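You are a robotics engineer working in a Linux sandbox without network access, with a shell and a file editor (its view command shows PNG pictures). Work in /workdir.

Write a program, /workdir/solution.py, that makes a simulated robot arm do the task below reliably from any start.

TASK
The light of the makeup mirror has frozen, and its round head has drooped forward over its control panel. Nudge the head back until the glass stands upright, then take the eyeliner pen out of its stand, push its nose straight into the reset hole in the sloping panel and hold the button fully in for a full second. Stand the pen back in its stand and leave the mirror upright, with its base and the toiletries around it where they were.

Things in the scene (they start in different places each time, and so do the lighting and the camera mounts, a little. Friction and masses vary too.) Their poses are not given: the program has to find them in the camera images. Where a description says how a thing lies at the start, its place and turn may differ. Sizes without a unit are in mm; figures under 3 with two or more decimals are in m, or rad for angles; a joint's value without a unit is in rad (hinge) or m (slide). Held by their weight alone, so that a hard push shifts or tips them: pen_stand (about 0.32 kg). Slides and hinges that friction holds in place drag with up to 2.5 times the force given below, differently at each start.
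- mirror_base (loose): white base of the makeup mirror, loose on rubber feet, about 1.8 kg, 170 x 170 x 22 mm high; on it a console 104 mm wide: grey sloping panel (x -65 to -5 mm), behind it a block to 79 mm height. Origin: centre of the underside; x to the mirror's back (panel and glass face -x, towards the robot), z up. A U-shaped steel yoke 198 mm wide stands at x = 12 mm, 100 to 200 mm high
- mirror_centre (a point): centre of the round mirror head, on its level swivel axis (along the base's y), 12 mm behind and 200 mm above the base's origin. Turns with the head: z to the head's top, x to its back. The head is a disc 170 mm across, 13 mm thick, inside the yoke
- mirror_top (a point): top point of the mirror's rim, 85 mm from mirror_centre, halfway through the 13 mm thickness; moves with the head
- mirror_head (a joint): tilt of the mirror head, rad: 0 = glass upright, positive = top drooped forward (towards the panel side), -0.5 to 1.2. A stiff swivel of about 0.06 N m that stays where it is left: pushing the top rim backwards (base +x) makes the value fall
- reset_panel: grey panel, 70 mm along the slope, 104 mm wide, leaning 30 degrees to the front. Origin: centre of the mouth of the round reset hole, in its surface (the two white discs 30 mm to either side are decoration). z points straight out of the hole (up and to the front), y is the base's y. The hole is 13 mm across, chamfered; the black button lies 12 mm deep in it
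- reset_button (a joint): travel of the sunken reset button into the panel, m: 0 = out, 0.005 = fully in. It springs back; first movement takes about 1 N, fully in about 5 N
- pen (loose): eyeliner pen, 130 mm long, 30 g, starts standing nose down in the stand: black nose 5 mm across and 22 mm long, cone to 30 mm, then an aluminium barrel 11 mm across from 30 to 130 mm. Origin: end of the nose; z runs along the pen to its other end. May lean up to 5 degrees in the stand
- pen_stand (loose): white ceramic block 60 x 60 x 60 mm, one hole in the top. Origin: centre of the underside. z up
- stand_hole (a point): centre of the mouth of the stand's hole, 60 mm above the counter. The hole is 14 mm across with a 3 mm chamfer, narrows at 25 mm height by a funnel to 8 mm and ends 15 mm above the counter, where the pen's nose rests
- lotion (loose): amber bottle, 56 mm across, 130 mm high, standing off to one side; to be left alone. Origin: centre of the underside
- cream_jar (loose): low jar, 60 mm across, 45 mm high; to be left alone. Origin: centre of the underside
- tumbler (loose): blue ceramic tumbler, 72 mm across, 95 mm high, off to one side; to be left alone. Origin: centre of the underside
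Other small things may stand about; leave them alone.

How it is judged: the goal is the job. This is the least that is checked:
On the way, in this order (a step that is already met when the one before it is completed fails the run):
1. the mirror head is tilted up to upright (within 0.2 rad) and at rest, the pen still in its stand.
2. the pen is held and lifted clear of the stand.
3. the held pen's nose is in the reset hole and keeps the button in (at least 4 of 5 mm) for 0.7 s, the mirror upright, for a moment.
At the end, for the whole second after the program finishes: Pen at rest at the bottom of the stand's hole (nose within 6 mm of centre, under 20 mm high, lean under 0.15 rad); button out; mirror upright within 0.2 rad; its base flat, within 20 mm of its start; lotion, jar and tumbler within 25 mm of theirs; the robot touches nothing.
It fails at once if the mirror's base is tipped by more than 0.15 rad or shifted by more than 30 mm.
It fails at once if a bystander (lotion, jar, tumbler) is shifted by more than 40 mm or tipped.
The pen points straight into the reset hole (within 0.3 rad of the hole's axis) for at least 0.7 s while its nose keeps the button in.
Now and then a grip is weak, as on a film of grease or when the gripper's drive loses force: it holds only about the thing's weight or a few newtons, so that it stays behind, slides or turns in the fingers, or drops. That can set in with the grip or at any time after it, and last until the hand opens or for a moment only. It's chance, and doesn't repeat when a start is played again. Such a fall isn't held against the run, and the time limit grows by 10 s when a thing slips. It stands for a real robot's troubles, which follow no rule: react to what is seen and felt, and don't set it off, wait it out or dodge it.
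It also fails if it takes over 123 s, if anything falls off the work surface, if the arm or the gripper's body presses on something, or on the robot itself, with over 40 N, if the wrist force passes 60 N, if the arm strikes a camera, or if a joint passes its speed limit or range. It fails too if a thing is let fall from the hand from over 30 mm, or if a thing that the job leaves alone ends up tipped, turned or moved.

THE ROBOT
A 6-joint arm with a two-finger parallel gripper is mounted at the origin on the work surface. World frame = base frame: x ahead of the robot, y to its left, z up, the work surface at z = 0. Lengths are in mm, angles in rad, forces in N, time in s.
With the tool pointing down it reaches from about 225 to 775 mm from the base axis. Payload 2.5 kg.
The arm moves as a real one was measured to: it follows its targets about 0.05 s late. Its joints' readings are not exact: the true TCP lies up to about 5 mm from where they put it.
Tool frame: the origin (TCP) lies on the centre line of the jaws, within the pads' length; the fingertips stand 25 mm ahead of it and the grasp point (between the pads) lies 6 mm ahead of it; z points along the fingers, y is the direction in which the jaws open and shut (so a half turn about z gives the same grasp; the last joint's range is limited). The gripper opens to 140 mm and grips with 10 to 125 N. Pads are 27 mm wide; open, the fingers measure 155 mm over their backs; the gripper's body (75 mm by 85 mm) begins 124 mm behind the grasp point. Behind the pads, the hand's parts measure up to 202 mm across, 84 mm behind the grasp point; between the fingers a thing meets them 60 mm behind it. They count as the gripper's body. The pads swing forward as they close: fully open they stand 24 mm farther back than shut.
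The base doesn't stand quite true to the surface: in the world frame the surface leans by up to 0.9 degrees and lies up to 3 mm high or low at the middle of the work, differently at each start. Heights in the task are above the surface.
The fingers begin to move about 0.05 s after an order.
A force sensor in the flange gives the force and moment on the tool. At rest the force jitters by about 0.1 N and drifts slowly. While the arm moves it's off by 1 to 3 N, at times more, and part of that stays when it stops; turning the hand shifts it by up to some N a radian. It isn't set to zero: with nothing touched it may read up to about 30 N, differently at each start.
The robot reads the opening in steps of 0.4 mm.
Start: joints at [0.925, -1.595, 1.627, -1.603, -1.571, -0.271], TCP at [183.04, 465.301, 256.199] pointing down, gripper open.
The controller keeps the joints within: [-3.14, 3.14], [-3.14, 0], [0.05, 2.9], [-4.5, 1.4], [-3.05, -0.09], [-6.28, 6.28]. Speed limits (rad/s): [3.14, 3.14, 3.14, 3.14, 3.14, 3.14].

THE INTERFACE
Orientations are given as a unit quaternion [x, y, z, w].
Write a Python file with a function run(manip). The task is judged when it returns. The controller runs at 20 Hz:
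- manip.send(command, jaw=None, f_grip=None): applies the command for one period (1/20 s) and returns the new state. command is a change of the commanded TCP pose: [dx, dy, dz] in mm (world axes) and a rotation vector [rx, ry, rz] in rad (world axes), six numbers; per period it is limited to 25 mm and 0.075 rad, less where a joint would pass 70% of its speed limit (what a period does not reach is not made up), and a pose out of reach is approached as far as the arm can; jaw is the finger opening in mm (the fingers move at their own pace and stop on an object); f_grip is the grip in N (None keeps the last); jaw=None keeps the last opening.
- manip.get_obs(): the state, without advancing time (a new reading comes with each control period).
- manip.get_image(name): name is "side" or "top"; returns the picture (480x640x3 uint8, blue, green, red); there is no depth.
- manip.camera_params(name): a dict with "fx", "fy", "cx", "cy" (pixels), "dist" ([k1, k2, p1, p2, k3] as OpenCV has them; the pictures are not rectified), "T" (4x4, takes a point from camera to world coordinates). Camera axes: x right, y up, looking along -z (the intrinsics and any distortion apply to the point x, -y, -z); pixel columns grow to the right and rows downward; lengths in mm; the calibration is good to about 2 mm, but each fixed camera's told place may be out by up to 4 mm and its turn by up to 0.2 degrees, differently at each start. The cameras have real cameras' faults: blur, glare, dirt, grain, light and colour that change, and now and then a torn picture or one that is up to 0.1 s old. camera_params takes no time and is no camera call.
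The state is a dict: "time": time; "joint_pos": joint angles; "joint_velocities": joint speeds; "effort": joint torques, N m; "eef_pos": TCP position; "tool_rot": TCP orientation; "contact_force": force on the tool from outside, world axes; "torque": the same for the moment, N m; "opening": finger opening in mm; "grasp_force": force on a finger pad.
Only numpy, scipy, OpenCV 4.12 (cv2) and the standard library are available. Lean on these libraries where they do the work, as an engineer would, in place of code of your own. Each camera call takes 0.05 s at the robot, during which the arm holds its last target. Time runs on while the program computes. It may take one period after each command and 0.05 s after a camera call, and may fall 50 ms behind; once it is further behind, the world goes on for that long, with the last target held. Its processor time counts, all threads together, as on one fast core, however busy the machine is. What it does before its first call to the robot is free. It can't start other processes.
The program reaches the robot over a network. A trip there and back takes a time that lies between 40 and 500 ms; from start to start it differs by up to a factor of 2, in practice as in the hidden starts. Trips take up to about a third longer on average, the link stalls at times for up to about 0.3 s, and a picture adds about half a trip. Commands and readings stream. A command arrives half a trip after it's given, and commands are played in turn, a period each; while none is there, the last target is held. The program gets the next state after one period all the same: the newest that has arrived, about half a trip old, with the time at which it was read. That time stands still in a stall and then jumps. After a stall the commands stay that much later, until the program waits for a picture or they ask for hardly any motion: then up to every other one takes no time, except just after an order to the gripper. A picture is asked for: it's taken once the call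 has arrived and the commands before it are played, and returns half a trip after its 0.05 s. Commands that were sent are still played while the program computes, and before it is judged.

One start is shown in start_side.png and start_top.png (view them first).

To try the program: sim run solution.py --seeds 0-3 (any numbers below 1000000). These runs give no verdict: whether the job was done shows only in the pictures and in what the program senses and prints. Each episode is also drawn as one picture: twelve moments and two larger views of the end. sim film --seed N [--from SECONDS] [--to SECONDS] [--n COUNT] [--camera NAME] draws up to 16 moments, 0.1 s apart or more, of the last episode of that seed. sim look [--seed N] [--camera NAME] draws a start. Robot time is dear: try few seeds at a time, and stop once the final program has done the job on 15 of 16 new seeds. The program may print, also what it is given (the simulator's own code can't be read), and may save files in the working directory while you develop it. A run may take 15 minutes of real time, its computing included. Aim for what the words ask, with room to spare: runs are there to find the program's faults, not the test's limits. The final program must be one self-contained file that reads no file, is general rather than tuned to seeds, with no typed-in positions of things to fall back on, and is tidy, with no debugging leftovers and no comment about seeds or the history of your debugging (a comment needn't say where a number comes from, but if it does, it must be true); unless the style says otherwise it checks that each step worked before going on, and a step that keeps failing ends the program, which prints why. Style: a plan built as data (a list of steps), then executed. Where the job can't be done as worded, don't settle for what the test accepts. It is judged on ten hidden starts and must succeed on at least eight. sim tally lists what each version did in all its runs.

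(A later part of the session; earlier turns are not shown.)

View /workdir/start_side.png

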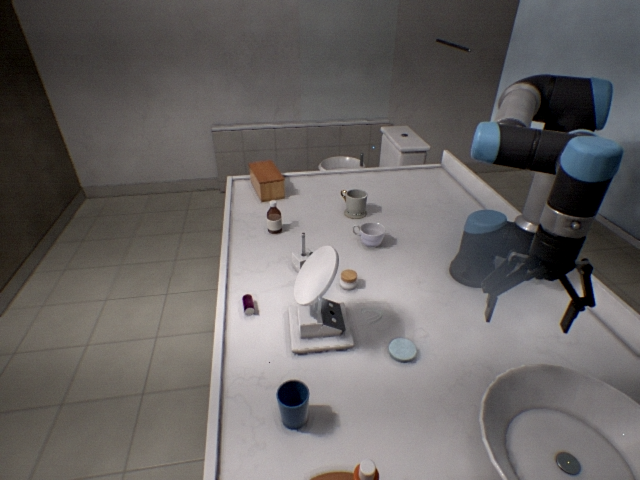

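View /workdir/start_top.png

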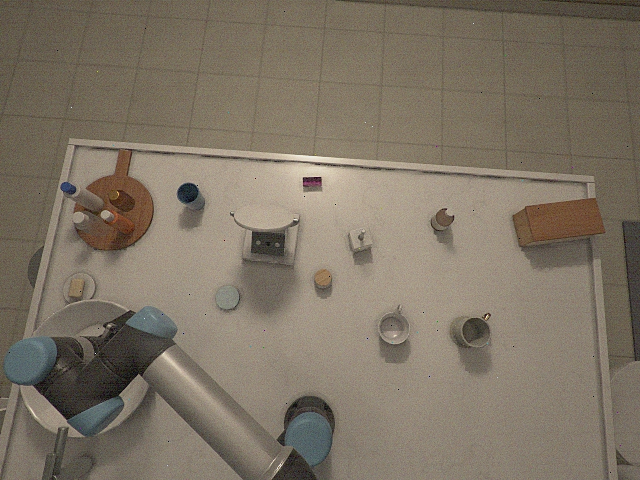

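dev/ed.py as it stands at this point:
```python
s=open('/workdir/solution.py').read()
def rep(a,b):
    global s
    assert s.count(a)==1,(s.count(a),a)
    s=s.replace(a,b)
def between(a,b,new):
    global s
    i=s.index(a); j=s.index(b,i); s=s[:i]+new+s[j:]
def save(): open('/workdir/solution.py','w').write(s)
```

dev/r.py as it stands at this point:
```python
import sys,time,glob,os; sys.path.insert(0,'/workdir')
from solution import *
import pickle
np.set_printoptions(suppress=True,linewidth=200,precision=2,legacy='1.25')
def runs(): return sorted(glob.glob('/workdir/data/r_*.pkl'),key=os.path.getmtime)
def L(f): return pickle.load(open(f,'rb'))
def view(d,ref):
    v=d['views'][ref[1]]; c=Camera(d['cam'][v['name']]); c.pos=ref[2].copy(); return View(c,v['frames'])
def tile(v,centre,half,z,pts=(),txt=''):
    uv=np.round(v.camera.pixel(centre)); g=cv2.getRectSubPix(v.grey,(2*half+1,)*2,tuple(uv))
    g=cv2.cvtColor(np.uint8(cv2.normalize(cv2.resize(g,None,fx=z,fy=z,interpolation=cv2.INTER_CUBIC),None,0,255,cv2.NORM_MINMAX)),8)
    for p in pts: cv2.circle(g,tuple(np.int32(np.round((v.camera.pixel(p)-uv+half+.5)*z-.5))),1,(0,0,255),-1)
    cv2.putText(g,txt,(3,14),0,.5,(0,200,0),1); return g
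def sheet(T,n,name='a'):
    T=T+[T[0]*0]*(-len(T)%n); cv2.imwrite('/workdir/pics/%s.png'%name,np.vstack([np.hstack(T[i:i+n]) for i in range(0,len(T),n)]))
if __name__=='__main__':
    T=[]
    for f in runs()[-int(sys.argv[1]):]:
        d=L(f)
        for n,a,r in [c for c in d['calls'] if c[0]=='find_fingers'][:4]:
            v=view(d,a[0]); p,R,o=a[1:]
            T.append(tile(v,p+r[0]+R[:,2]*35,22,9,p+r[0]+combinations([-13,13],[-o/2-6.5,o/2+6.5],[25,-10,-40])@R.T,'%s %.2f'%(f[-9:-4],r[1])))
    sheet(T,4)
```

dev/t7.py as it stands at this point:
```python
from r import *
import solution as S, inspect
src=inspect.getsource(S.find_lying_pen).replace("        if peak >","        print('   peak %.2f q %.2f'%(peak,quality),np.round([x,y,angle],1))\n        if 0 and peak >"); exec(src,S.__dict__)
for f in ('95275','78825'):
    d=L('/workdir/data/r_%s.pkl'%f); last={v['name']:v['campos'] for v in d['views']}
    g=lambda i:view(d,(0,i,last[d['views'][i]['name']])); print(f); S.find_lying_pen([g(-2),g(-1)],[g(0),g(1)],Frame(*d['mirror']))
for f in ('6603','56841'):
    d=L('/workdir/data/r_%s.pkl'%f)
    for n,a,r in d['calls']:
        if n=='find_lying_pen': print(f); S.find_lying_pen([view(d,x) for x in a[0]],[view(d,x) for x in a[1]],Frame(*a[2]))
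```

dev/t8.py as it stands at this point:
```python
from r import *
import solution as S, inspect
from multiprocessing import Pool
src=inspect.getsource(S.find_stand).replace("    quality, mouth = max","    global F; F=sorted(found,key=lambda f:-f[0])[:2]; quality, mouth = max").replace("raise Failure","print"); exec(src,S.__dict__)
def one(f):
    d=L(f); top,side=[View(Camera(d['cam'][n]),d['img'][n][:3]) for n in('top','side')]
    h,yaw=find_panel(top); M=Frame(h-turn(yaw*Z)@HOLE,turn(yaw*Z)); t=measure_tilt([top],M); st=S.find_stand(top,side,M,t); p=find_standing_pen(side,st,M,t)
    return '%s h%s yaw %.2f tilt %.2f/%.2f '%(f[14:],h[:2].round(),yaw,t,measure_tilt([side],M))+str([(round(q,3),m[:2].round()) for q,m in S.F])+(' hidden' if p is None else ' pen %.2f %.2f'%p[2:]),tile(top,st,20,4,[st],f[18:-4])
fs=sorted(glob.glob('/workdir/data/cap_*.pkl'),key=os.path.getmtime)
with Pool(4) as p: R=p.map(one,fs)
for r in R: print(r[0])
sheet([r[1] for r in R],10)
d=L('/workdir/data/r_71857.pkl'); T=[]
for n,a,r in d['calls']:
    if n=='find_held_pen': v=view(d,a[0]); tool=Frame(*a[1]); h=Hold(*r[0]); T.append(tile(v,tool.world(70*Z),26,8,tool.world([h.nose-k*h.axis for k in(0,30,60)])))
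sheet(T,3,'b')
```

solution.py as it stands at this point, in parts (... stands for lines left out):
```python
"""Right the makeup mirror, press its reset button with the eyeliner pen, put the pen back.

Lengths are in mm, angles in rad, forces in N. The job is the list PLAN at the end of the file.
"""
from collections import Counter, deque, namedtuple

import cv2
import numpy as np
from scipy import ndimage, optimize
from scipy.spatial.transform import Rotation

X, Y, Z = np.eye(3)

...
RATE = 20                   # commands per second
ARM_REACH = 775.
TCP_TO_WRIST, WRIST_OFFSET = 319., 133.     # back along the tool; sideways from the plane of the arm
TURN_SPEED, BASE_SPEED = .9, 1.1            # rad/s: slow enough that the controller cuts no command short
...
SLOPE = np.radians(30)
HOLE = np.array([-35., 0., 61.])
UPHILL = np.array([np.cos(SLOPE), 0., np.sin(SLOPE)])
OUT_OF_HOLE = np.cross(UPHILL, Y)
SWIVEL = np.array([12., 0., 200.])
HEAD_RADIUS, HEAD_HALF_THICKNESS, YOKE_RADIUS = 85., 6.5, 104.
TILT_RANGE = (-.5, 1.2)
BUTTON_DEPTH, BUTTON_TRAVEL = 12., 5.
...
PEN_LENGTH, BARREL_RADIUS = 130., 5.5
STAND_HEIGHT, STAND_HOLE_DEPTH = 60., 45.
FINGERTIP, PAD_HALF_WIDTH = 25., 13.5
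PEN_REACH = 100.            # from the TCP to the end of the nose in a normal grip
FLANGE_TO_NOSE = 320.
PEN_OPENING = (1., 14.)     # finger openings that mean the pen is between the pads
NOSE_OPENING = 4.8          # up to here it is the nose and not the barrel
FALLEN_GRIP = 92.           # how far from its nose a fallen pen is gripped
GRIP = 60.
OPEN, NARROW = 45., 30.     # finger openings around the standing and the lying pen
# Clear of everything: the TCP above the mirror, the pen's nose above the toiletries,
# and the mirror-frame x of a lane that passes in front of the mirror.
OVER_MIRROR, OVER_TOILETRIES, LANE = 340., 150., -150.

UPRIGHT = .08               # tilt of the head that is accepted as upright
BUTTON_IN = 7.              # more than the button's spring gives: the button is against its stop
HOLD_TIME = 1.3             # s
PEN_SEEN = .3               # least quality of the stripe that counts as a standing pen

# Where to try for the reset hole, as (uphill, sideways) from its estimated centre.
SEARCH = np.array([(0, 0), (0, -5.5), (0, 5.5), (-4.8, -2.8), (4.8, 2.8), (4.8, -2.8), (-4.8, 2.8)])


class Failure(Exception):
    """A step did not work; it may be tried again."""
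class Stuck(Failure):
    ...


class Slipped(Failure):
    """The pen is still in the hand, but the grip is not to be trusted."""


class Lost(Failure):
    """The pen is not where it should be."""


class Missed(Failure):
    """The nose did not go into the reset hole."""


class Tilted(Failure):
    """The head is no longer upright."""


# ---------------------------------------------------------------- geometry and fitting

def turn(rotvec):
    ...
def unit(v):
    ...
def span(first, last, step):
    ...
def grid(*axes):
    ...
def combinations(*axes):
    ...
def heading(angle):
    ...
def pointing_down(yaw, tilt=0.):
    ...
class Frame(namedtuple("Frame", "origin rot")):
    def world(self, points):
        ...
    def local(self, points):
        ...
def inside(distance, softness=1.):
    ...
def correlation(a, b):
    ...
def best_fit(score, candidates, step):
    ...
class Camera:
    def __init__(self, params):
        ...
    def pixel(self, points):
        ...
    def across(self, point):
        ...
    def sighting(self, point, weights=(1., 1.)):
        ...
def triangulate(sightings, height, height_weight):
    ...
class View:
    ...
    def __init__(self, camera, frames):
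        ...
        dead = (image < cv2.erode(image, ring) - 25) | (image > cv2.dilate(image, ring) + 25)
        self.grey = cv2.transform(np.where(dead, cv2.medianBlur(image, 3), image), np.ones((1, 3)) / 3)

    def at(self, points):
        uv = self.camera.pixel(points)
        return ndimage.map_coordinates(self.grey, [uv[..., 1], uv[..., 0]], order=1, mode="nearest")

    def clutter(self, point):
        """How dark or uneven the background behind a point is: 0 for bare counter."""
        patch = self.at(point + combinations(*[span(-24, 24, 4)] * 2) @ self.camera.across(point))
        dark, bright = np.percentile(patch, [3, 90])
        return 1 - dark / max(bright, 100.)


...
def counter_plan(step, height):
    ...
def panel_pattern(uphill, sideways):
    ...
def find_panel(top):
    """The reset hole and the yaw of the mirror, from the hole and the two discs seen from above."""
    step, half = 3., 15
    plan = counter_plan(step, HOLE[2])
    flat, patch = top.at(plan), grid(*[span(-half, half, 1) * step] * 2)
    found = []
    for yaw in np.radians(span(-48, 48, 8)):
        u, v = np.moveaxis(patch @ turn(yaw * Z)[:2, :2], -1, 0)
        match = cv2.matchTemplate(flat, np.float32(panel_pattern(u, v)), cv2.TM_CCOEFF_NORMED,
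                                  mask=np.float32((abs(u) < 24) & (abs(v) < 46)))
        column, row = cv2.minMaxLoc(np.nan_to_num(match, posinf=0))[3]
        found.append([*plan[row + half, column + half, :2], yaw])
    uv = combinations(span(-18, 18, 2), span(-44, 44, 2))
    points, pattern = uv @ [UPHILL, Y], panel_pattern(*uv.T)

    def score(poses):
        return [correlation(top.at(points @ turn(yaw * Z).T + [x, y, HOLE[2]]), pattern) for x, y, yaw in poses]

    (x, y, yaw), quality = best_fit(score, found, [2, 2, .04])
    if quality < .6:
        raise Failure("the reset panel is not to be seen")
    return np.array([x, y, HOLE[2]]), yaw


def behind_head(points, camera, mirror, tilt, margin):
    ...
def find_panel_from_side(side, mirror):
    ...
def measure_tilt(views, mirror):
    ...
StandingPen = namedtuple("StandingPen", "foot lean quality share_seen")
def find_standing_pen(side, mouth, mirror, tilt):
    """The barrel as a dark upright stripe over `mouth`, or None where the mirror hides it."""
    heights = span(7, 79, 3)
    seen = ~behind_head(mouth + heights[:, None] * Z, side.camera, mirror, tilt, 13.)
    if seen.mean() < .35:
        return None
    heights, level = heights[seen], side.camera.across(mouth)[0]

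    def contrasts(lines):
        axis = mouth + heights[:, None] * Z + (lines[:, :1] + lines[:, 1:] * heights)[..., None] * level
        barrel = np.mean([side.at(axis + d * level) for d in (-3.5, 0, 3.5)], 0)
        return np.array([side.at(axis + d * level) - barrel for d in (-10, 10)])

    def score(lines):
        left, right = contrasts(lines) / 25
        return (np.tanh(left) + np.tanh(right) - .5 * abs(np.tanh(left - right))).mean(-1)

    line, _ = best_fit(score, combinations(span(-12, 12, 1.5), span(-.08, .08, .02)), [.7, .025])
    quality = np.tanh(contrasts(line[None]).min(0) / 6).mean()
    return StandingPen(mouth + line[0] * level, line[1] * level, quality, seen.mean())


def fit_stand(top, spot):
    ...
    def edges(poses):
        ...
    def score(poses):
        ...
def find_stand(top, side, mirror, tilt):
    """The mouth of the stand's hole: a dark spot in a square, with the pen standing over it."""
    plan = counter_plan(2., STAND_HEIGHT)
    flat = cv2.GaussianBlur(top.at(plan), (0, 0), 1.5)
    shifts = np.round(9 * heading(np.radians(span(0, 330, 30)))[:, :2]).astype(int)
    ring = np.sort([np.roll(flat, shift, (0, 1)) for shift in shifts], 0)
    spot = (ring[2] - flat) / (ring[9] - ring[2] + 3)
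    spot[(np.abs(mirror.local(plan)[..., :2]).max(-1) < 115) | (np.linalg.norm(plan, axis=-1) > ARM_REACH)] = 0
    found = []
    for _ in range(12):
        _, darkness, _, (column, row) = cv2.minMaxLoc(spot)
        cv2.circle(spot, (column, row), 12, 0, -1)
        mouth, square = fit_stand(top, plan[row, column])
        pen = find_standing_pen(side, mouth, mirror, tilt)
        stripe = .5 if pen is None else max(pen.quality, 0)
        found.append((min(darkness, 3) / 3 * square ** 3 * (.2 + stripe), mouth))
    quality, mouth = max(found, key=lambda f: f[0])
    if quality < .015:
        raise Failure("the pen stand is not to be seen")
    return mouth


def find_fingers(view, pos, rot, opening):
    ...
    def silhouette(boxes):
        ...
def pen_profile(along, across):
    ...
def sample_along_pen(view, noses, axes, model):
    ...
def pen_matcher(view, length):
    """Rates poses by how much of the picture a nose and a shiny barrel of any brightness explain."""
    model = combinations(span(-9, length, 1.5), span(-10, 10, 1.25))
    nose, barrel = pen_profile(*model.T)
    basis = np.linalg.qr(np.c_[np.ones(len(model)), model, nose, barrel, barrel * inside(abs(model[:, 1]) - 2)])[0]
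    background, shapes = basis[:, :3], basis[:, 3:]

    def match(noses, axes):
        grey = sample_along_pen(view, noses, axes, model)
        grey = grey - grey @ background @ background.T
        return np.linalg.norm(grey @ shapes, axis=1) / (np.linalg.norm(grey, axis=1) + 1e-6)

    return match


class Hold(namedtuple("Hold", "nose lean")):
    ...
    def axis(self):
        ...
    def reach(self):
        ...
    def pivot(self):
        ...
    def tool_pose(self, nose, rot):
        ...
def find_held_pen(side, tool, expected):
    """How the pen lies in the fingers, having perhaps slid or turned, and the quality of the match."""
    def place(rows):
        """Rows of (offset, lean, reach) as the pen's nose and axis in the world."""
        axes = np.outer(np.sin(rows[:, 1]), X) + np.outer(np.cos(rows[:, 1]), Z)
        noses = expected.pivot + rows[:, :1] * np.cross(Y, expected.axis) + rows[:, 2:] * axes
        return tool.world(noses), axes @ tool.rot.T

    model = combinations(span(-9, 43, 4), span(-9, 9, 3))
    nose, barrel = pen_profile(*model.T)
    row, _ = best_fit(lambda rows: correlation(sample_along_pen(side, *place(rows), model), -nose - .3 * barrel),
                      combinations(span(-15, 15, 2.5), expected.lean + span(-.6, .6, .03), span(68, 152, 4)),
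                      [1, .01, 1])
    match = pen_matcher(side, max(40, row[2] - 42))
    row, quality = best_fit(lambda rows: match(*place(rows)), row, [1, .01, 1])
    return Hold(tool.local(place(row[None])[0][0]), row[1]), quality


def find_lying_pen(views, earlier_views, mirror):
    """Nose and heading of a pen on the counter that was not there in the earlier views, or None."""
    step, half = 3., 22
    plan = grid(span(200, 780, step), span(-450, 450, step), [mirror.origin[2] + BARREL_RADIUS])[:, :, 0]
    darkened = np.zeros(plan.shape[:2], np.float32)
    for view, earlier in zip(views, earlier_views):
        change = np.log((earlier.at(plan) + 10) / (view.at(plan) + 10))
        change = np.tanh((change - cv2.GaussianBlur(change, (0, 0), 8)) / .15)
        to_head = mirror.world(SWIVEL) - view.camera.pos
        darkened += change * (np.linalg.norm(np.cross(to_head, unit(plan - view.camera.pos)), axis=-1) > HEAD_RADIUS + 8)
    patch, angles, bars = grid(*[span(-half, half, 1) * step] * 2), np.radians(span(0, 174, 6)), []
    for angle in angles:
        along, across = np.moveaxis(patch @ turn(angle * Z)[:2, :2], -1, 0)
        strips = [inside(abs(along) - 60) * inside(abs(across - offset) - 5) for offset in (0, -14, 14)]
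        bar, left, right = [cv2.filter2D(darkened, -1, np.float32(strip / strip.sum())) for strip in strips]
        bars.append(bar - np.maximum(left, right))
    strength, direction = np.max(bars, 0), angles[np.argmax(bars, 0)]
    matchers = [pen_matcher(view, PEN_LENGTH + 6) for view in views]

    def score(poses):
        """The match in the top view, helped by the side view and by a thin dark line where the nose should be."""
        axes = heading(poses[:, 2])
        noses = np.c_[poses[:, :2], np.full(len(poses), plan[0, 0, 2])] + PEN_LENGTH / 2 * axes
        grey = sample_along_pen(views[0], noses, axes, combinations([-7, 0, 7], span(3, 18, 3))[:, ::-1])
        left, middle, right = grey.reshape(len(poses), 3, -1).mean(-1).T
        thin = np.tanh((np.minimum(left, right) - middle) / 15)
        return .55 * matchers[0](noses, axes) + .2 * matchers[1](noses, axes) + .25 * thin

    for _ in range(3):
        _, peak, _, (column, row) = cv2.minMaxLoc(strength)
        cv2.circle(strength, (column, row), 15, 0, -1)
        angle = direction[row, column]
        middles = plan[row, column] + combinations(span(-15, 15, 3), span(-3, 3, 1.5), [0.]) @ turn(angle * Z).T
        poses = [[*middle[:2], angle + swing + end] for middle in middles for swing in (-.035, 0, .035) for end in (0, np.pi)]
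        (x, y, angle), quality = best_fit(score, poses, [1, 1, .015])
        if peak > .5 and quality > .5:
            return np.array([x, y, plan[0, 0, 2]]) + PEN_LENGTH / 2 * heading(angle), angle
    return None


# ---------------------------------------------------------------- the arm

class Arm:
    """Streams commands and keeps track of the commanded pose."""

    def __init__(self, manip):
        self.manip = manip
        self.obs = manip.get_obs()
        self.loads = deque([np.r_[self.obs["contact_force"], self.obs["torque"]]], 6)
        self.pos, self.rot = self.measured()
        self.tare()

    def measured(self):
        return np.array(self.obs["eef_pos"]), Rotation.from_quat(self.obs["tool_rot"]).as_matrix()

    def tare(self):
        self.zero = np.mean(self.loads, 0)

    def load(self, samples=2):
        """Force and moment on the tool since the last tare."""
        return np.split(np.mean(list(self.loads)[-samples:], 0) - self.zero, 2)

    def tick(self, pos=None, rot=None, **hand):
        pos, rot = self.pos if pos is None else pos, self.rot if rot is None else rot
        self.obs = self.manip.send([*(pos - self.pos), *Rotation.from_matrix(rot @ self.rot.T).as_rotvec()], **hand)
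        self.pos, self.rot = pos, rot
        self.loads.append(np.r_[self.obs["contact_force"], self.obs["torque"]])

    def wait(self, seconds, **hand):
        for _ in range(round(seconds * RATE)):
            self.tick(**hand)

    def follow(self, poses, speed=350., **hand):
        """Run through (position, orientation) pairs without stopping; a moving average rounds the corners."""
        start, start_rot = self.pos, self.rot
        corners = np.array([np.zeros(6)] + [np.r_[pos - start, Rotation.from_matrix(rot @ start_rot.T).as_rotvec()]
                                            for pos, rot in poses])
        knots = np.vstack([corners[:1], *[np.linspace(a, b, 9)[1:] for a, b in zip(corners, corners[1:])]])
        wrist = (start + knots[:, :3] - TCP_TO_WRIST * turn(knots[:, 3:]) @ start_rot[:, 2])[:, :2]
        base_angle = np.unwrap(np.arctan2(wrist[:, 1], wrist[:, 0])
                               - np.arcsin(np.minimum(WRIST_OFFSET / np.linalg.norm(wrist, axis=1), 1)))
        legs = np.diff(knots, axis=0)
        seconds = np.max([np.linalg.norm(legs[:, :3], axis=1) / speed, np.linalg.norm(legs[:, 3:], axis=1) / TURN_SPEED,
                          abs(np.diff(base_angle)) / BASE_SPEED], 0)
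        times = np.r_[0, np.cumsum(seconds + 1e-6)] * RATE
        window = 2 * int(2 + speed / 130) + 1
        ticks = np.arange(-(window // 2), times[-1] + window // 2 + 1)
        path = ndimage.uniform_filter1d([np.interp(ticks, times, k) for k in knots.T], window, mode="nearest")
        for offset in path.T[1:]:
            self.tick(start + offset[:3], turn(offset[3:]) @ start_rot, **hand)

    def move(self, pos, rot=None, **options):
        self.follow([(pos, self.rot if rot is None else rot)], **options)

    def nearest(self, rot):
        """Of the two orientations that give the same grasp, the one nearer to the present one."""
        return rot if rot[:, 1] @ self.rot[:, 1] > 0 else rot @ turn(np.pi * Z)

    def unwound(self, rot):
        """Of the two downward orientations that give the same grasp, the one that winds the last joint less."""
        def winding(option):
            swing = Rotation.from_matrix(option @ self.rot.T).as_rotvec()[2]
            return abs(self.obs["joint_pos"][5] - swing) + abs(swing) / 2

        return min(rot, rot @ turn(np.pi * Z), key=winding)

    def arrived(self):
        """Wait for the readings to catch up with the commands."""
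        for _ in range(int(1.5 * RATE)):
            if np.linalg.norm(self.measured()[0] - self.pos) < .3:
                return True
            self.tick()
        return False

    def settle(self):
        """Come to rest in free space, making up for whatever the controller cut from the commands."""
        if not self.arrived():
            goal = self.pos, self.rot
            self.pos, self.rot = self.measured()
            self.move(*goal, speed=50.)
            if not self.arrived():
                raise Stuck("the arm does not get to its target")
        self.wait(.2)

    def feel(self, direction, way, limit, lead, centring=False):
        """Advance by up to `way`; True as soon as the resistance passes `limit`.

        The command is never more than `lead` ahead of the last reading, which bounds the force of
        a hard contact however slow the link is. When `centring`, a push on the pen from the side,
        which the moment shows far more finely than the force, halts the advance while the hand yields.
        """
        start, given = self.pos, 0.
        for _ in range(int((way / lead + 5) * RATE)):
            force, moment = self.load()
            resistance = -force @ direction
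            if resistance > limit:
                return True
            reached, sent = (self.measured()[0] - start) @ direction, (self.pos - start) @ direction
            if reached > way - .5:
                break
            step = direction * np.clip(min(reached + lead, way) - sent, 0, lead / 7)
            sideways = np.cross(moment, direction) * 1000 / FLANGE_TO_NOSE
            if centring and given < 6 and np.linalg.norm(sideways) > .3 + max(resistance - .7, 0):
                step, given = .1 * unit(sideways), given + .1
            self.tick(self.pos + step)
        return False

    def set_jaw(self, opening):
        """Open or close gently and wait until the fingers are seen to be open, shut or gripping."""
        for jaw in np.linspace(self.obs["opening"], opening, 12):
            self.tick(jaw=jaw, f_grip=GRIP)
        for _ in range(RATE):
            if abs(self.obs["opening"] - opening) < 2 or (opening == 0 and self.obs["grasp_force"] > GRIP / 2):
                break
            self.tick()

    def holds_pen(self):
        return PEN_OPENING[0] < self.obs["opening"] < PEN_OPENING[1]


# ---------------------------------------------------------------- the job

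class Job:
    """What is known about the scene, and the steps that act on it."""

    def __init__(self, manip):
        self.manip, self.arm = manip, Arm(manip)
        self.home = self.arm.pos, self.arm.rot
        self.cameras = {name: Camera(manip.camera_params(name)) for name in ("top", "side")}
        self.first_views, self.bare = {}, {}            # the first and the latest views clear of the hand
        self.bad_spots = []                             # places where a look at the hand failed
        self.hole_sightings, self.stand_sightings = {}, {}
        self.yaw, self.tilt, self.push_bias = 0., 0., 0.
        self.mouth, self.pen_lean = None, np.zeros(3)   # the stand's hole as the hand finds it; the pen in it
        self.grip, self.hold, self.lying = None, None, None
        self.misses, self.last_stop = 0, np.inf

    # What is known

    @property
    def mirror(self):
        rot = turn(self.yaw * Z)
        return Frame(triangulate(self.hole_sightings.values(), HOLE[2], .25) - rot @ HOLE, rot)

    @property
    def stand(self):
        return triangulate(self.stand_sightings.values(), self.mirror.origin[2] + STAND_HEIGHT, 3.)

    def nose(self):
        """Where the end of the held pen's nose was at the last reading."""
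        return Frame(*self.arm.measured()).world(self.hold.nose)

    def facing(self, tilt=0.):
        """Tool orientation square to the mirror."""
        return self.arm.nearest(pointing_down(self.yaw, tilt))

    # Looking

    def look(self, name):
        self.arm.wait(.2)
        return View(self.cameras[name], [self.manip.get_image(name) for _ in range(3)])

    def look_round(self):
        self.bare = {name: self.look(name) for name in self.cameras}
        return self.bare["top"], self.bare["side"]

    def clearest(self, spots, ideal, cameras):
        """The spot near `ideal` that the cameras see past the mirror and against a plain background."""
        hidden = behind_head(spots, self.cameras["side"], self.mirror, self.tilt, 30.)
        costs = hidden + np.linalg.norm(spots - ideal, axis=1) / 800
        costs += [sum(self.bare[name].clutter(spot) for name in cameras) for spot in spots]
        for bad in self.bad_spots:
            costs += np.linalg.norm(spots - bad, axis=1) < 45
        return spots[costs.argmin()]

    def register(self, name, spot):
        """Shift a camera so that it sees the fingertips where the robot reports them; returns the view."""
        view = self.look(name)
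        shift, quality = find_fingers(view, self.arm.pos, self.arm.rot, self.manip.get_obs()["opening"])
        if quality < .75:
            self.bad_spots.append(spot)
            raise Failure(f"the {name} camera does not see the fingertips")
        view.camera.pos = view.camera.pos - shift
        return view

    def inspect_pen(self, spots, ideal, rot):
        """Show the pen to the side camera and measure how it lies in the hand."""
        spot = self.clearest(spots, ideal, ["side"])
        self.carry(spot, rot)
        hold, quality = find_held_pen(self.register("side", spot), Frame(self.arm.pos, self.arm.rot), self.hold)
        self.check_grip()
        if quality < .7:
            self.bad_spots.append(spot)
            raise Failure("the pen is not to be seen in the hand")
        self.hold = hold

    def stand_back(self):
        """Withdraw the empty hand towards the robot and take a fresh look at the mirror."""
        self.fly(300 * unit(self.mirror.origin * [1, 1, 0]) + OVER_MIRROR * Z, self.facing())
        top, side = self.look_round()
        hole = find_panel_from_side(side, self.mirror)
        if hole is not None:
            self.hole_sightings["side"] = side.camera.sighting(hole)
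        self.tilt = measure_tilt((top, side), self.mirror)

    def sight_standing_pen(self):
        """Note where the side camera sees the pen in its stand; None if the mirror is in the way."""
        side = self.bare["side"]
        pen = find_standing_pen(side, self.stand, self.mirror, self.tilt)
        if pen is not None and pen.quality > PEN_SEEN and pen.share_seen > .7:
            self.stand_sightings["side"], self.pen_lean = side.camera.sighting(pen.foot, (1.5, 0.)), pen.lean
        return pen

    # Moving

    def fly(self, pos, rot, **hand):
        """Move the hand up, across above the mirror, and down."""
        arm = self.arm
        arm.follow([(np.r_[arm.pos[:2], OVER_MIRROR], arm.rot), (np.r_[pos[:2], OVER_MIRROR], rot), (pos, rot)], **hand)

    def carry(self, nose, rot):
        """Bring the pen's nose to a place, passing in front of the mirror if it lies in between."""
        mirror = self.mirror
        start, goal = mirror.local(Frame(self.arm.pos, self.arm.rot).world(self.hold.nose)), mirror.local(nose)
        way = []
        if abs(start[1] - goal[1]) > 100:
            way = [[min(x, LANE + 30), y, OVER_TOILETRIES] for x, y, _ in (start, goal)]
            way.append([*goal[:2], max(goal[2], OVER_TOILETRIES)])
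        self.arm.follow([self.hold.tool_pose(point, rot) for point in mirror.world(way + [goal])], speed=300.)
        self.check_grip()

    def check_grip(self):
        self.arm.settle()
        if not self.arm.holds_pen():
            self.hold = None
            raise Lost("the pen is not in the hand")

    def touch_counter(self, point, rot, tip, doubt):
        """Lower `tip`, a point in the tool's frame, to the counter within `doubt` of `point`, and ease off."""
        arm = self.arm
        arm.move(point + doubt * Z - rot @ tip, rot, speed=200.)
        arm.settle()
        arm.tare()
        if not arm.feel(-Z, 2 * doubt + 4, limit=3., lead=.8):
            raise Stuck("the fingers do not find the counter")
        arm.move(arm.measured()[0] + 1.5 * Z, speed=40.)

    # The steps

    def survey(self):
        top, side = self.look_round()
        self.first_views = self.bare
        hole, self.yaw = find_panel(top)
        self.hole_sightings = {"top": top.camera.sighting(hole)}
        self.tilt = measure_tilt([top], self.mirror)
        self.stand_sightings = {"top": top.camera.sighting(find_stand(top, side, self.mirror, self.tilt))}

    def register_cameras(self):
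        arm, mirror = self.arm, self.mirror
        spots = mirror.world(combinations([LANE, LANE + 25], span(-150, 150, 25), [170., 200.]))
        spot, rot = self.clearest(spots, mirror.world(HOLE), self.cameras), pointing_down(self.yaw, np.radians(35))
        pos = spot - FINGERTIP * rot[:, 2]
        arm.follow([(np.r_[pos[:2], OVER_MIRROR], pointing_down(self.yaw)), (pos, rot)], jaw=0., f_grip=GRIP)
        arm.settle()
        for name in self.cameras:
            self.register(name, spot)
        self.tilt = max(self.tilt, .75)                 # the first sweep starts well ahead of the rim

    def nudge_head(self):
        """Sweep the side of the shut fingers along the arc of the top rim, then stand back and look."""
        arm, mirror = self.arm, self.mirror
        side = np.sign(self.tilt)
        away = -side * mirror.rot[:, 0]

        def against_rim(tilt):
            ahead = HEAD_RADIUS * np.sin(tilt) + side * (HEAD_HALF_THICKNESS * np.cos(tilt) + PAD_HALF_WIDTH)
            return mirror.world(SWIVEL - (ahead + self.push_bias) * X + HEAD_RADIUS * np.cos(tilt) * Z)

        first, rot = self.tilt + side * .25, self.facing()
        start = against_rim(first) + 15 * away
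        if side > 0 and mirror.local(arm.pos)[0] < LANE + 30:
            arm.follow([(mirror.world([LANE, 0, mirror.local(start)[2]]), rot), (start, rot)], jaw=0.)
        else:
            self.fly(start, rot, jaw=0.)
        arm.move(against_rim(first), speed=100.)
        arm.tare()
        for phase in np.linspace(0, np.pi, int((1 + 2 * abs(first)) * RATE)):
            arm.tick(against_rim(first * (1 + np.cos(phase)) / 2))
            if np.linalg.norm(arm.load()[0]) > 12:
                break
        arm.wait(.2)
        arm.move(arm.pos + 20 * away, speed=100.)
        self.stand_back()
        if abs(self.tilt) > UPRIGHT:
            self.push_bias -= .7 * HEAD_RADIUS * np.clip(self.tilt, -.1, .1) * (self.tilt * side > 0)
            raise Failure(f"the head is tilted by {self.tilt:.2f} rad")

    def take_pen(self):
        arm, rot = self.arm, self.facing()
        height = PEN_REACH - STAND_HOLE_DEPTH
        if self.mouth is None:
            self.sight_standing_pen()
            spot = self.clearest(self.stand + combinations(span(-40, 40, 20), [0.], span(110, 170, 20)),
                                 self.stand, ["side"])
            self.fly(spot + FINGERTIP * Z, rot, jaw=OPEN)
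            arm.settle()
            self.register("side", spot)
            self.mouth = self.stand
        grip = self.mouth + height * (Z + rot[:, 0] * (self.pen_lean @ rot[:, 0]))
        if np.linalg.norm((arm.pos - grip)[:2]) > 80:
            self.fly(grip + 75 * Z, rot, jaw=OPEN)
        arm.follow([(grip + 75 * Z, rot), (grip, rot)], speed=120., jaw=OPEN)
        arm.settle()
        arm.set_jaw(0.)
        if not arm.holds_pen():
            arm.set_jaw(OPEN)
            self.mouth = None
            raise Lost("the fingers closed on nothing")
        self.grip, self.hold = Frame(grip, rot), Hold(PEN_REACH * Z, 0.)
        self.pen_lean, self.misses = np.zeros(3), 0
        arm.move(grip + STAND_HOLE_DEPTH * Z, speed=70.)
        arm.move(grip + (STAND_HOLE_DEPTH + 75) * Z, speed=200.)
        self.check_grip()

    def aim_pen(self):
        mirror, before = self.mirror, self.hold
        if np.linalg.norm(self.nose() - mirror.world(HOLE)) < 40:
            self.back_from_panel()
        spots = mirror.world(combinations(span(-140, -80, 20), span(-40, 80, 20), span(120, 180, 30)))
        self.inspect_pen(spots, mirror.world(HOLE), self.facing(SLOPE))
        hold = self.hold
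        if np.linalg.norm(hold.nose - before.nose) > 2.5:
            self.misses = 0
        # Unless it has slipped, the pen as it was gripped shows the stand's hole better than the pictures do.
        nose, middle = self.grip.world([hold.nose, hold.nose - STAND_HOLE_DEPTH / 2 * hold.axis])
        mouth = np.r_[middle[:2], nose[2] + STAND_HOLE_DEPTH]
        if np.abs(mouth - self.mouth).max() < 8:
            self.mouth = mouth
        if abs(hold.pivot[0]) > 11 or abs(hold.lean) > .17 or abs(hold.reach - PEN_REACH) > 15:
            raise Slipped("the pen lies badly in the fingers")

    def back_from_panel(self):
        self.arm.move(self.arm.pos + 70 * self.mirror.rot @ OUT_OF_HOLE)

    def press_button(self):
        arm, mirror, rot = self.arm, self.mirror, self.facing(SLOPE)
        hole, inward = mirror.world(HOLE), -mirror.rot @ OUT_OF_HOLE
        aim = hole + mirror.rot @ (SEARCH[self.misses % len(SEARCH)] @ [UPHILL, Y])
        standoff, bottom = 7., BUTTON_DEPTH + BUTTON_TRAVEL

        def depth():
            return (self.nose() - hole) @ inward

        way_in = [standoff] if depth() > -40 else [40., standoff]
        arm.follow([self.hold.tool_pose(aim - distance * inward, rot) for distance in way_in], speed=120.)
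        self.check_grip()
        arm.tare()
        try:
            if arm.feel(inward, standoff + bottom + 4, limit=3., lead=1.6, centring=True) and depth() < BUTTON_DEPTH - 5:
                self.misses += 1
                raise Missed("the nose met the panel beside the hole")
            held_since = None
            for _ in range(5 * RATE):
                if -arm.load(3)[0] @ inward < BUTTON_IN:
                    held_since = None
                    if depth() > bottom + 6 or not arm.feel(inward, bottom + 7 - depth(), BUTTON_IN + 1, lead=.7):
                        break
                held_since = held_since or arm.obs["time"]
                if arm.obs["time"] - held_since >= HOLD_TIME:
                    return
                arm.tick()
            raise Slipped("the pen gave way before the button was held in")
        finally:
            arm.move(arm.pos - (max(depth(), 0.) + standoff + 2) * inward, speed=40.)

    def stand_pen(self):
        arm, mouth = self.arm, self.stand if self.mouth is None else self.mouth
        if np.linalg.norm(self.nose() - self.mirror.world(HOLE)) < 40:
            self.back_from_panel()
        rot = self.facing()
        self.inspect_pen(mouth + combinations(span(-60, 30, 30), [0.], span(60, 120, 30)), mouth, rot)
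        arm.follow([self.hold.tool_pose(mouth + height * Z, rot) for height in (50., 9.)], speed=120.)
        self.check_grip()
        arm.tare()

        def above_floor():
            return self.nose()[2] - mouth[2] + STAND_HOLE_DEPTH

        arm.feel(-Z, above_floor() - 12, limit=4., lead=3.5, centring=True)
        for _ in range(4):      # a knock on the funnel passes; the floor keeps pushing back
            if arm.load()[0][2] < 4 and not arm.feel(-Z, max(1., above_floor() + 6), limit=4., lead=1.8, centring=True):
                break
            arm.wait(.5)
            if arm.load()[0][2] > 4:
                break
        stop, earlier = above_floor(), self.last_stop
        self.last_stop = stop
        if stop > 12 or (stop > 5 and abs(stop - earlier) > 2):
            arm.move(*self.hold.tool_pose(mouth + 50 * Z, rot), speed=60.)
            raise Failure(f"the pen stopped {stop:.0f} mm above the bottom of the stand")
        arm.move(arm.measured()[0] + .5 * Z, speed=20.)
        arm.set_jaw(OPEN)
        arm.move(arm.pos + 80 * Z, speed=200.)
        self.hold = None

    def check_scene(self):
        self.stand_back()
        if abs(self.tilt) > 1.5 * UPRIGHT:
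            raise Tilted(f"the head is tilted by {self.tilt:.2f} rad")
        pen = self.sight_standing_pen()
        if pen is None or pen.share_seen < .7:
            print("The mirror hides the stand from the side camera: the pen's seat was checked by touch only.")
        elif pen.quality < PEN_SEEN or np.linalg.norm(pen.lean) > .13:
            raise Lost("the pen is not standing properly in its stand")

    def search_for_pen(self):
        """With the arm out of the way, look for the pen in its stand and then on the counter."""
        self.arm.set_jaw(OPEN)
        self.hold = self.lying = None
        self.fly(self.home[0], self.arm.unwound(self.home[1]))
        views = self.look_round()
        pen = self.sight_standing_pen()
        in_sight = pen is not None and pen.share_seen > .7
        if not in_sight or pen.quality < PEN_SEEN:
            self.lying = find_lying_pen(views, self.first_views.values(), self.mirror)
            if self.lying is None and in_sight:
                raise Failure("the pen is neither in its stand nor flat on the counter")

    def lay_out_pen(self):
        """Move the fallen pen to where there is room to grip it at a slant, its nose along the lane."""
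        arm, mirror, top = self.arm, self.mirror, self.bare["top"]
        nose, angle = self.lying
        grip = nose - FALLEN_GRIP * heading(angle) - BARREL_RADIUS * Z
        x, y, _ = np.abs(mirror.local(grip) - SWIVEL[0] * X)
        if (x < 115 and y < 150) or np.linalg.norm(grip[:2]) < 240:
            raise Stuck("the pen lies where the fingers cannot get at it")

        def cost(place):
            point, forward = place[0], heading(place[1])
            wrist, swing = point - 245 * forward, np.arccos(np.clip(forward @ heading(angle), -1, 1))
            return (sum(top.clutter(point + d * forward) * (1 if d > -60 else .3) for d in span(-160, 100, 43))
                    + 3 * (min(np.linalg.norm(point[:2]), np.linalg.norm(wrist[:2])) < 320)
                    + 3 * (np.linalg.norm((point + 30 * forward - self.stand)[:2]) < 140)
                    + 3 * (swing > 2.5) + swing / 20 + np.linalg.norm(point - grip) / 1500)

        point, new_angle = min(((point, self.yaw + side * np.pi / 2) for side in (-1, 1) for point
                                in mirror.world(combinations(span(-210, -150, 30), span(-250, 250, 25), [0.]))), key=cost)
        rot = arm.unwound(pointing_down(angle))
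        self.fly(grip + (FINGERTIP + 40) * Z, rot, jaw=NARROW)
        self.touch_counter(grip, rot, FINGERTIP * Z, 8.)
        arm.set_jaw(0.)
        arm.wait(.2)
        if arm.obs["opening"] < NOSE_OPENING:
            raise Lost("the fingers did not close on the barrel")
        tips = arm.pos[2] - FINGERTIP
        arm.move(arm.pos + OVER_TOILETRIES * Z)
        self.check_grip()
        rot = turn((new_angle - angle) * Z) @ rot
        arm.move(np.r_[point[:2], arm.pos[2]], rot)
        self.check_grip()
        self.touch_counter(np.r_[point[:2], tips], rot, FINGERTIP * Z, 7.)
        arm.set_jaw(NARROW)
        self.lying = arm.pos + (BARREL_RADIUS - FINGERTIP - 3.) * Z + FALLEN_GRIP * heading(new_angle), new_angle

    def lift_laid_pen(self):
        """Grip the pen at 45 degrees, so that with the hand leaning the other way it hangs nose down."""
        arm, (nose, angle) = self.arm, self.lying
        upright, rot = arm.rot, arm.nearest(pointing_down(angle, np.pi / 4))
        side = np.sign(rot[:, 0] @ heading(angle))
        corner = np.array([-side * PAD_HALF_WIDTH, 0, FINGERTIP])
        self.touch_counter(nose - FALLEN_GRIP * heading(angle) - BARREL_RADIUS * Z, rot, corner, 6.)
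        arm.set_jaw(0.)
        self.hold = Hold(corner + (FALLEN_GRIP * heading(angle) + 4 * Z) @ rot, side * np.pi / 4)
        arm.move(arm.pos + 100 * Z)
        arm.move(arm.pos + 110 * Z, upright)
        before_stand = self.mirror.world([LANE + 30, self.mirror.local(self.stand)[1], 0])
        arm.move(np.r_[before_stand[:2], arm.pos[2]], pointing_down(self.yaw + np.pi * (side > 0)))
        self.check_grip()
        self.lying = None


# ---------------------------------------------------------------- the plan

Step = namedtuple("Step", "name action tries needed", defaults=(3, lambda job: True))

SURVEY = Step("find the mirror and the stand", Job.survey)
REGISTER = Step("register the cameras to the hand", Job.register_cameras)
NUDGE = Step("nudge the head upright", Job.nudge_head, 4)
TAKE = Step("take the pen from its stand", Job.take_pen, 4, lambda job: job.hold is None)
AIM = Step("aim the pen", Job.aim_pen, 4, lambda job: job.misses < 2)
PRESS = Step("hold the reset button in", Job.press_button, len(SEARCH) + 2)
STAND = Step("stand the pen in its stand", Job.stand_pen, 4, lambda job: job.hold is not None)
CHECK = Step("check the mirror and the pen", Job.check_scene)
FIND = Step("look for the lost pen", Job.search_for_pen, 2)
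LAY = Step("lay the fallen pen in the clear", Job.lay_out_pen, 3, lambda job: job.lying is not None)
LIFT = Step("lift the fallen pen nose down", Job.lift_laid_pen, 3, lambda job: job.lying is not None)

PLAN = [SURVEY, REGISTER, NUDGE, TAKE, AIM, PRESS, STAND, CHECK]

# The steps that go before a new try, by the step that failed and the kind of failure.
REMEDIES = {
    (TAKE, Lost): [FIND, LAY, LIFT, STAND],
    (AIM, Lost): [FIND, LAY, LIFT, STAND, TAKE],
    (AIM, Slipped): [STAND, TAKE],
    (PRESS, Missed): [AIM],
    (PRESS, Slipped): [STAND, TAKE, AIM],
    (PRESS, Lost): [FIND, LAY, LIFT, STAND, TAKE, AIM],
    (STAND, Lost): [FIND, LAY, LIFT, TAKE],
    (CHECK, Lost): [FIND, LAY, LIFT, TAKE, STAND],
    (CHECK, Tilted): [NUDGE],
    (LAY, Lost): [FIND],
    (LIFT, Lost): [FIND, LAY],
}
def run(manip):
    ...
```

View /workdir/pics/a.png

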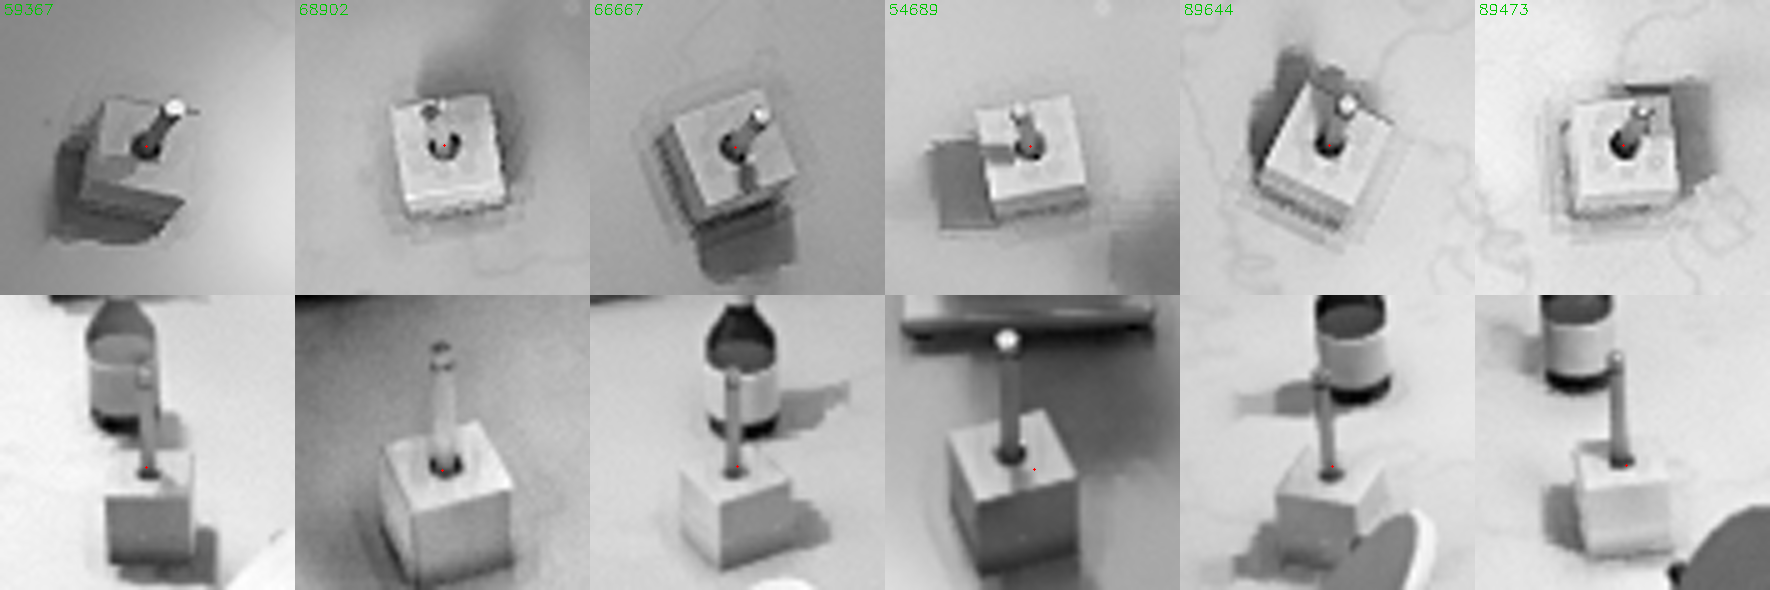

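```bash
cd /workdir/dev; python3 - <<'E'
from ed import *
rep('''        pen = find_standing_pen(side, mouth, mirror, tilt)
        stripe = .5 if pen is None else max(pen.quality, 0)
        found.append((min(darkness, 3) / 3 * square ** 3 * (.2 + stripe), mouth))
''','''        hole, face, counter = [top.at(mouth + radii[:, None, None] * heading(np.radians(span(0, 345, 15))))
                               for radii in (span(2, 8, 2), span(14, 26, 4), span(60, 100, 20))]
        hole, white = np.percentile(hole, 25), np.median(face)
        whiteness = np.clip((white / np.median(counter) - .6) / .3, 0, 1)
        plain = np.mean(abs(face - white) < .3 * (white - hole))
        pen = find_standing_pen(side, mouth, mirror, tilt)
        stripe = .5 if pen is None else max(pen.quality, 0)
        found.append((min(darkness / 2, 1) * square ** 2 * whiteness * plain ** 2 * (1 + stripe) / 2, mouth))
''')
rep('"""The mouth of the stand\'s hole: a dark spot in a square, with the pen standing over it."""','"""The mouth of the stand\'s hole: a dark spot in a plain white square, with the pen standing over it."""')
rep("for _ in range(12):\n        _, darkness","for _ in range(16):\n        _, darkness")
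rep("combinations(span(-12, 12, 1.5), span(-.08","combinations(span(-15, 15, 1.5), span(-.08")
# held pen
rep("model = combinations(span(-9, length, 1.5)","model = combinations(span(-15, length, 1.5)")
between("    model = combinations(span(-9, 43, 4)","def find_lying_pen",'''    model = combinations(span(-17, 43, 4), span(-9, 9, 3))
    nose, barrel = pen_profile(*model.T)

    def rough(rows):
        grey = sample_along_pen(side, *place(rows), model)
        return np.maximum(correlation(grey, -nose - .2 * barrel), correlation(grey, -nose - .7 * barrel))

    row, _ = best_fit(rough, combinations(span(-15, 15, 2.5), expected.lean + span(-.6, .6, .03), span(68, 152, 4)),
                      [1, .01, 1])
    match = pen_matcher(side, max(40, row[2] - 42))
    row, quality = best_fit(lambda rows: match(*place(rows)), row + np.outer(span(-20, 20, 2), Z), [1, .01, 1])
    return Hold(tool.local(place(row[None])[0][0]), row[1]), quality


''')
rep('''    def clutter(self, point):''','''    def relative_to(self, earlier):
        """This view with everything that has not changed evened out to 100."""
        view = copy(self)
        view.grey = 100 * (self.grey + 10) / (earlier.grey + 10)
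        return view

    def clutter(self, point):''')
rep("from collections import Counter, deque, namedtuple\n","from collections import Counter, deque, namedtuple\nfrom copy import copy\n")
rep('''    for view, earlier in zip(views, earlier_views):
        change = np.log((earlier.at(plan) + 10) / (view.at(plan) + 10))
''','''    views = [view.relative_to(earlier) for view, earlier in zip(views, earlier_views)]
    for view in views:
        change = -np.log(view.at(plan))
''')
rep("    for _ in range(3):\n        _, peak","    found = []\n    for _ in range(3):\n        _, peak")
between("        if peak > .5 and quality","# ---------------------------------------------------------------- the arm",'''        found.append((quality * (peak > .55), np.array([x, y, plan[0, 0, 2]]), angle))
    quality, middle, angle = max(found, key=lambda f: f[0])
    return (middle + PEN_LENGTH / 2 * heading(angle), angle) if quality > .6 else None


''')
between("    def sight_standing_pen","    # Moving",'''    def sight_standing_pen(self):
        """Note where the pen stands; False if the side camera has no clear sight of it in the stand."""
        side = self.bare["side"]
        pen = find_standing_pen(side, self.stand, self.mirror, self.tilt)
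        if pen is None or pen.quality < .55 or pen.share_seen < .7:
            return False
        self.stand_sightings["side"], self.pen_lean = side.camera.sighting(pen.foot, (1.5, 0.)), pen.lean
        return True

''')
between("        pen = self.sight_standing_pen()\n        if pen is None or","    def lay_out_pen",'''        if not self.sight_standing_pen():
            print("The side camera has no clear sight of the pen: its seat was checked by touch only.")
        elif np.linalg.norm(self.pen_lean) > .14:
            raise Leaning("the pen leans in its stand")

    def search_for_pen(self):
        """With the arm out of the way, look for the pen on the counter; else it is felt for in its stand."""
        self.arm.set_jaw(OPEN)
        self.hold = self.lying = None
        self.fly(self.home[0], self.arm.unwound(self.home[1]))
        views = self.look_round()
        if not self.sight_standing_pen():
            self.lying = find_lying_pen(views, self.first_views.values(), self.mirror)

''')
rep("PEN_SEEN = .3               # least quality of the stripe that counts as a standing pen\n","")
rep("(CHECK, Lost): [FIND, LAY, LIFT, TAKE, STAND]","(CHECK, Leaning): [TAKE, STAND]")
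rep('class Tilted(','''class Leaning(Failure):
    """The pen is in its stand, but not down at the bottom."""


class Tilted(''')
rep('"""The pen is not where it should be."""','"""The pen is not in the hand."""')
rep('Job.take_pen, 4,','Job.take_pen, 3,')
save()
E
cd ..; python3 dev/t8.py | cut -d' ' -f1,8- ; cat > dev/t7.py <<'E'
from r import *
import solution as S, inspect
src=inspect.getsource(S.find_lying_pen).replace("        found.append","        print('   peak %.2f q %.2f'%(peak,quality),np.round([x,y,angle],1))\n        found.append"); exec(src,S.__dict__)
for f in ('95275','78825'):
    d=L('/workdir/data/r_%s.pkl'%f); last={v['name']:v['campos'] for v in d['views']}
    g=lambda i:view(d,(0,i,last[d['views'][i]['name']])); print(f); S.find_lying_pen([g(-2),g(-1)],[g(0),g(1)],Frame(*d['mirror']))
for f in runs():
    d=L(f)
    for n,a,r in d['calls']:
        if n=='find_lying_pen': print(f); S.find_lying_pen([view(d,x) for x in a[0]],[view(d,x) for x in a[1]],Frame(*a[2]))
        if n=='find_held_pen':
            if isinstance(a[1],np.ndarray): h,q=find_held_pen(view(d,a[0]),Frame(a[1],a[2]),Hold(100*Z,0.)); old=Hold(r[0][0]*X+r[0][2]*(turn(r[0][1]*Y)@Z),r[0][1])
            else: h,q=find_held_pen(view(d,a[0]),Frame(*a[1]),Hold(*a[2])); old=Hold(*r[0])
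            print(f[-9:-4],(h.nose-old.nose).round(1),round(h.lean-old.lean,2),round(q,2),end=' | ')
E
python3 dev/t7.py
```

```text
cap_0.pkl [(0.228, array([ 657., -133.])), (0.012, array([ 323., -182.]))] pen 1.00 1.00
cap_1.pkl 0.64/0.56 [(0.384, array([557., 218.])), (0.018, array([557., 175.]))] pen 0.68 1.00
cap_2.pkl 0.67/0.75 [(0.26, array([528., 163.])), (0.032, array([493., 176.]))] pen 1.00 1.00
cap_3.pkl [(0.316, array([ 663., -127.])), (0.062, array([ 688., -139.]))] pen 1.00 1.00
cap_4.pkl 0.69/0.67 [(0.379, array([567., 186.])), (0.025, array([ 662., -380.]))] pen 1.00 1.00
cap_5.pkl [(0.404, array([ 626., -123.])), (0.027, array([ 540., -118.]))] pen 1.00 1.00
cap_6.pkl [(0.448, array([ 617., -166.])), (0.026, array([345., 238.]))] pen 0.98 1.00
cap_7.pkl 0.59/0.62 [(0.2, array([630., 212.])), (0.089, array([650., 222.]))] pen 1.00 1.00
cap_8.pkl [(0.255, array([ 587., -195.])), (0.011, array([391., 274.]))] pen 0.69 1.00
cap_9.pkl 0.69/0.72 [(0.397, array([649., 148.])), (0.033, array([674., 159.]))] pen 0.91 1.00
cap_10.pkl [(0.415, array([ 576., -147.])), (0.044, array([404., -59.]))] hidden
cap_11.pkl [(0.131, array([ 549., -185.])), (0.015, array([330., -19.]))] pen 0.59 1.00
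cap_59367.pkl [(0.091, array([ 629., -238.])), (0.036, array([ 647., -247.]))] pen 0.04 1.00
cap_68902.pkl 0.59/0.56 [(0.21, array([571., 124.])), (0.025, array([309., 262.]))] pen 0.34 1.00
cap_94254.pkl [(0.713, array([ 587., -190.])), (0.035, array([ 289., -203.]))] pen 1.00 1.00
cap_65020.pkl [(0.435, array([ 678., -107.])), (0.031, array([533., 350.]))] pen 1.00 1.00
cap_54175.pkl 0.69/0.72 [(0.234, array([643., 211.])), (0.031, array([ 360., -242.]))] pen 1.00 1.00
cap_70530.pkl [(0.314, array([ 625., -165.])), (0.051, array([ 642., -171.]))] pen 1.00 1.00
cap_66908.pkl [(0.605, array([ 576., -180.])), (0.024, array([ 345., -264.]))] pen 0.98 0.76
cap_99741.pkl [(0.444, array([ 623., -160.])), (0.051, array([ 382., -171.]))] pen 0.92 0.88
cap_52170.pkl 0.46/0.46 [(0.257, array([696.,  93.])), (0.032, array([ 574., -416.]))] pen 1.00 1.00
cap_63987.pkl 0.48/0.41 [(0.263, array([606., 171.])), (0.012, array([ 345., -250.]))] pen 0.99 1.00
cap_66667.pkl [(0.286, array([ 570., -240.])), (0.022, array([ 576., -416.]))] pen 0.32 1.00
cap_54689.pkl 0.64/0.37 [(0.247, array([592., 112.])), (0.059, array([610., 116.]))] pen 0.15 1.00
cap_96794.pkl 0.71/0.67 [(0.484, array([ 586., -167.])), (0.051, array([ 354., -253.]))] pen 1.00 1.00
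cap_85220.pkl 0.54/0.53 [(0.283, array([645., 117.])), (0.076, array([664., 122.]))] pen 1.00 1.00
cap_71095.pkl [(0.748, array([565., -92.])), (0.051, array([ 355., -240.]))] pen 1.00 0.40
cap_50214.pkl [(0.315, array([ 584., -174.])), (0.063, array([ 601., -183.]))] pen 0.98 1.00
cap_66772.pkl 0.46/0.44 [(0.461, array([623., 133.])), (0.048, array([ 572., -400.]))] pen 1.00 1.00
cap_89473.pkl [(0.18, array([ 632., -175.])), (0.026, array([ 619., -140.]))] pen 0.63 1.00
cap_82970.pkl [(0.595, array([ 547., -147.])), (0.022, array([383., -78.]))] pen 1.00 0.92
cap_67730.pkl 0.53/0.51 [(0.381, array([659., 185.])), (0.041, array([687., 198.]))] pen 0.97 1.00
cap_89644.pkl [(0.227, array([ 635., -180.])), (0.02, array([ 602., -421.]))] pen 0.39 1.00
cap_90023.pkl 0.61/0.61 [(0.31, array([ 661., -144.])), (0.027, array([373., -49.]))] pen 1.00 1.00
cap_58624.pkl [(0.617, array([ 626., -183.])), (0.018, array([ 296., -287.]))] pen 1.00 1.00
cap_72563.pkl [(0.375, array([ 586., -150.])), (0.053, array([ 579., -187.]))] hidden
cap_82365.pkl 0.50/0.43 [(0.377, array([664., 104.])), (0.034, array([406., 171.]))] pen 1.00 1.00
95275
   peak 1.15 q 0.79 [407.1 -88.9   0.1]
   peak 0.94 q 0.61 [361.7 -93.9   0.1]
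   peak 0.81 q 0.55 [458.4 -83.8   3.2]
78825
   peak 1.11 q 0.77 [383.4  73.3   6.2]
   peak 0.93 q 0.72 [380.   73.4  -0.1]
   peak 0.72 q 0.66 [469.4  55.4   2.8]
73801 [-0.  0.  0.] -0.0 0.99 | 73801 [ 0.  -0.   0.1] 0.0 0.98 | 72872 [-0.  0. -0.] -0.0 0.98 | 72872 [-0.   0.   0.1] -0.0 0.98 | 66782 [-0.  0. -0.] 0.0 0.94 | 66782 [-0. -0. -0.] -0.0 0.95 | 69762 [-0.1  0.   0.1] -0.01 0.93 | 69762 [-0. -0.  0.] -0.0 0.98 | 60920 [-0.1 -0.   0.3] -0.0 0.95 | 60920 [-0.   0.   0.2] -0.0 0.95 | 63718 [-0.  0. -0.] -0.0 0.96 | 63718 [ 0. -0. -0.] -0.0 0.98 | 45718 [ 0. -0.  0.] 0.0 0.98 | 45718 [ 0. -0.  0.] 0.0 0.97 | _8420 [-0. -0. -0.] -0.0 0.97 | _8420 [-0. -0. -0.] -0.0 0.98 | /workdir/data/r_6603.pkl
   peak 1.54 q 0.91 [365.3  49.9   5.9]
   peak 1.10 q 0.65 [396.7  41.3   2.7]
   peak 0.86 q 0.57 [330.9  62.    2.8]
_6603 [ 0.  0. -0.] 0.0 0.96 | _6603 [-0.  0.  0.] 0.0 0.97 | _6603 [ 0. -0. -0.] 0.0 0.96 | 64272 [-0. -0. -0.] -0.0 0.99 | 64272 [-0.  -0.   0.1] -0.0 0.98 | _2258 [-0. -0.  0.] -0.0 0.98 | _2258 [ 0.  0. -0.] 0.0 0.95 | 78878 [-0.  0. -0.] -0.0 0.99 | 78878 [-0. -0.  0.] -0.0 0.98 | 56841 [-0. -0.  0.] -0.0 0.97 | 56841 [ 0. -0. -0.] 0.0 0.98 | 56841 [ 0. -0. -0.] 0.0 0.99 | 56841 [ 0. -0.  0.] 0.0 0.97 | 71857 [-0.   0.  15.7] -0.0 0.99 | 71857 [-0.  -0.  -0.1] -0.0 0.99 | 71857 [-0.  0.  0.] -0.0 0.98 |
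```

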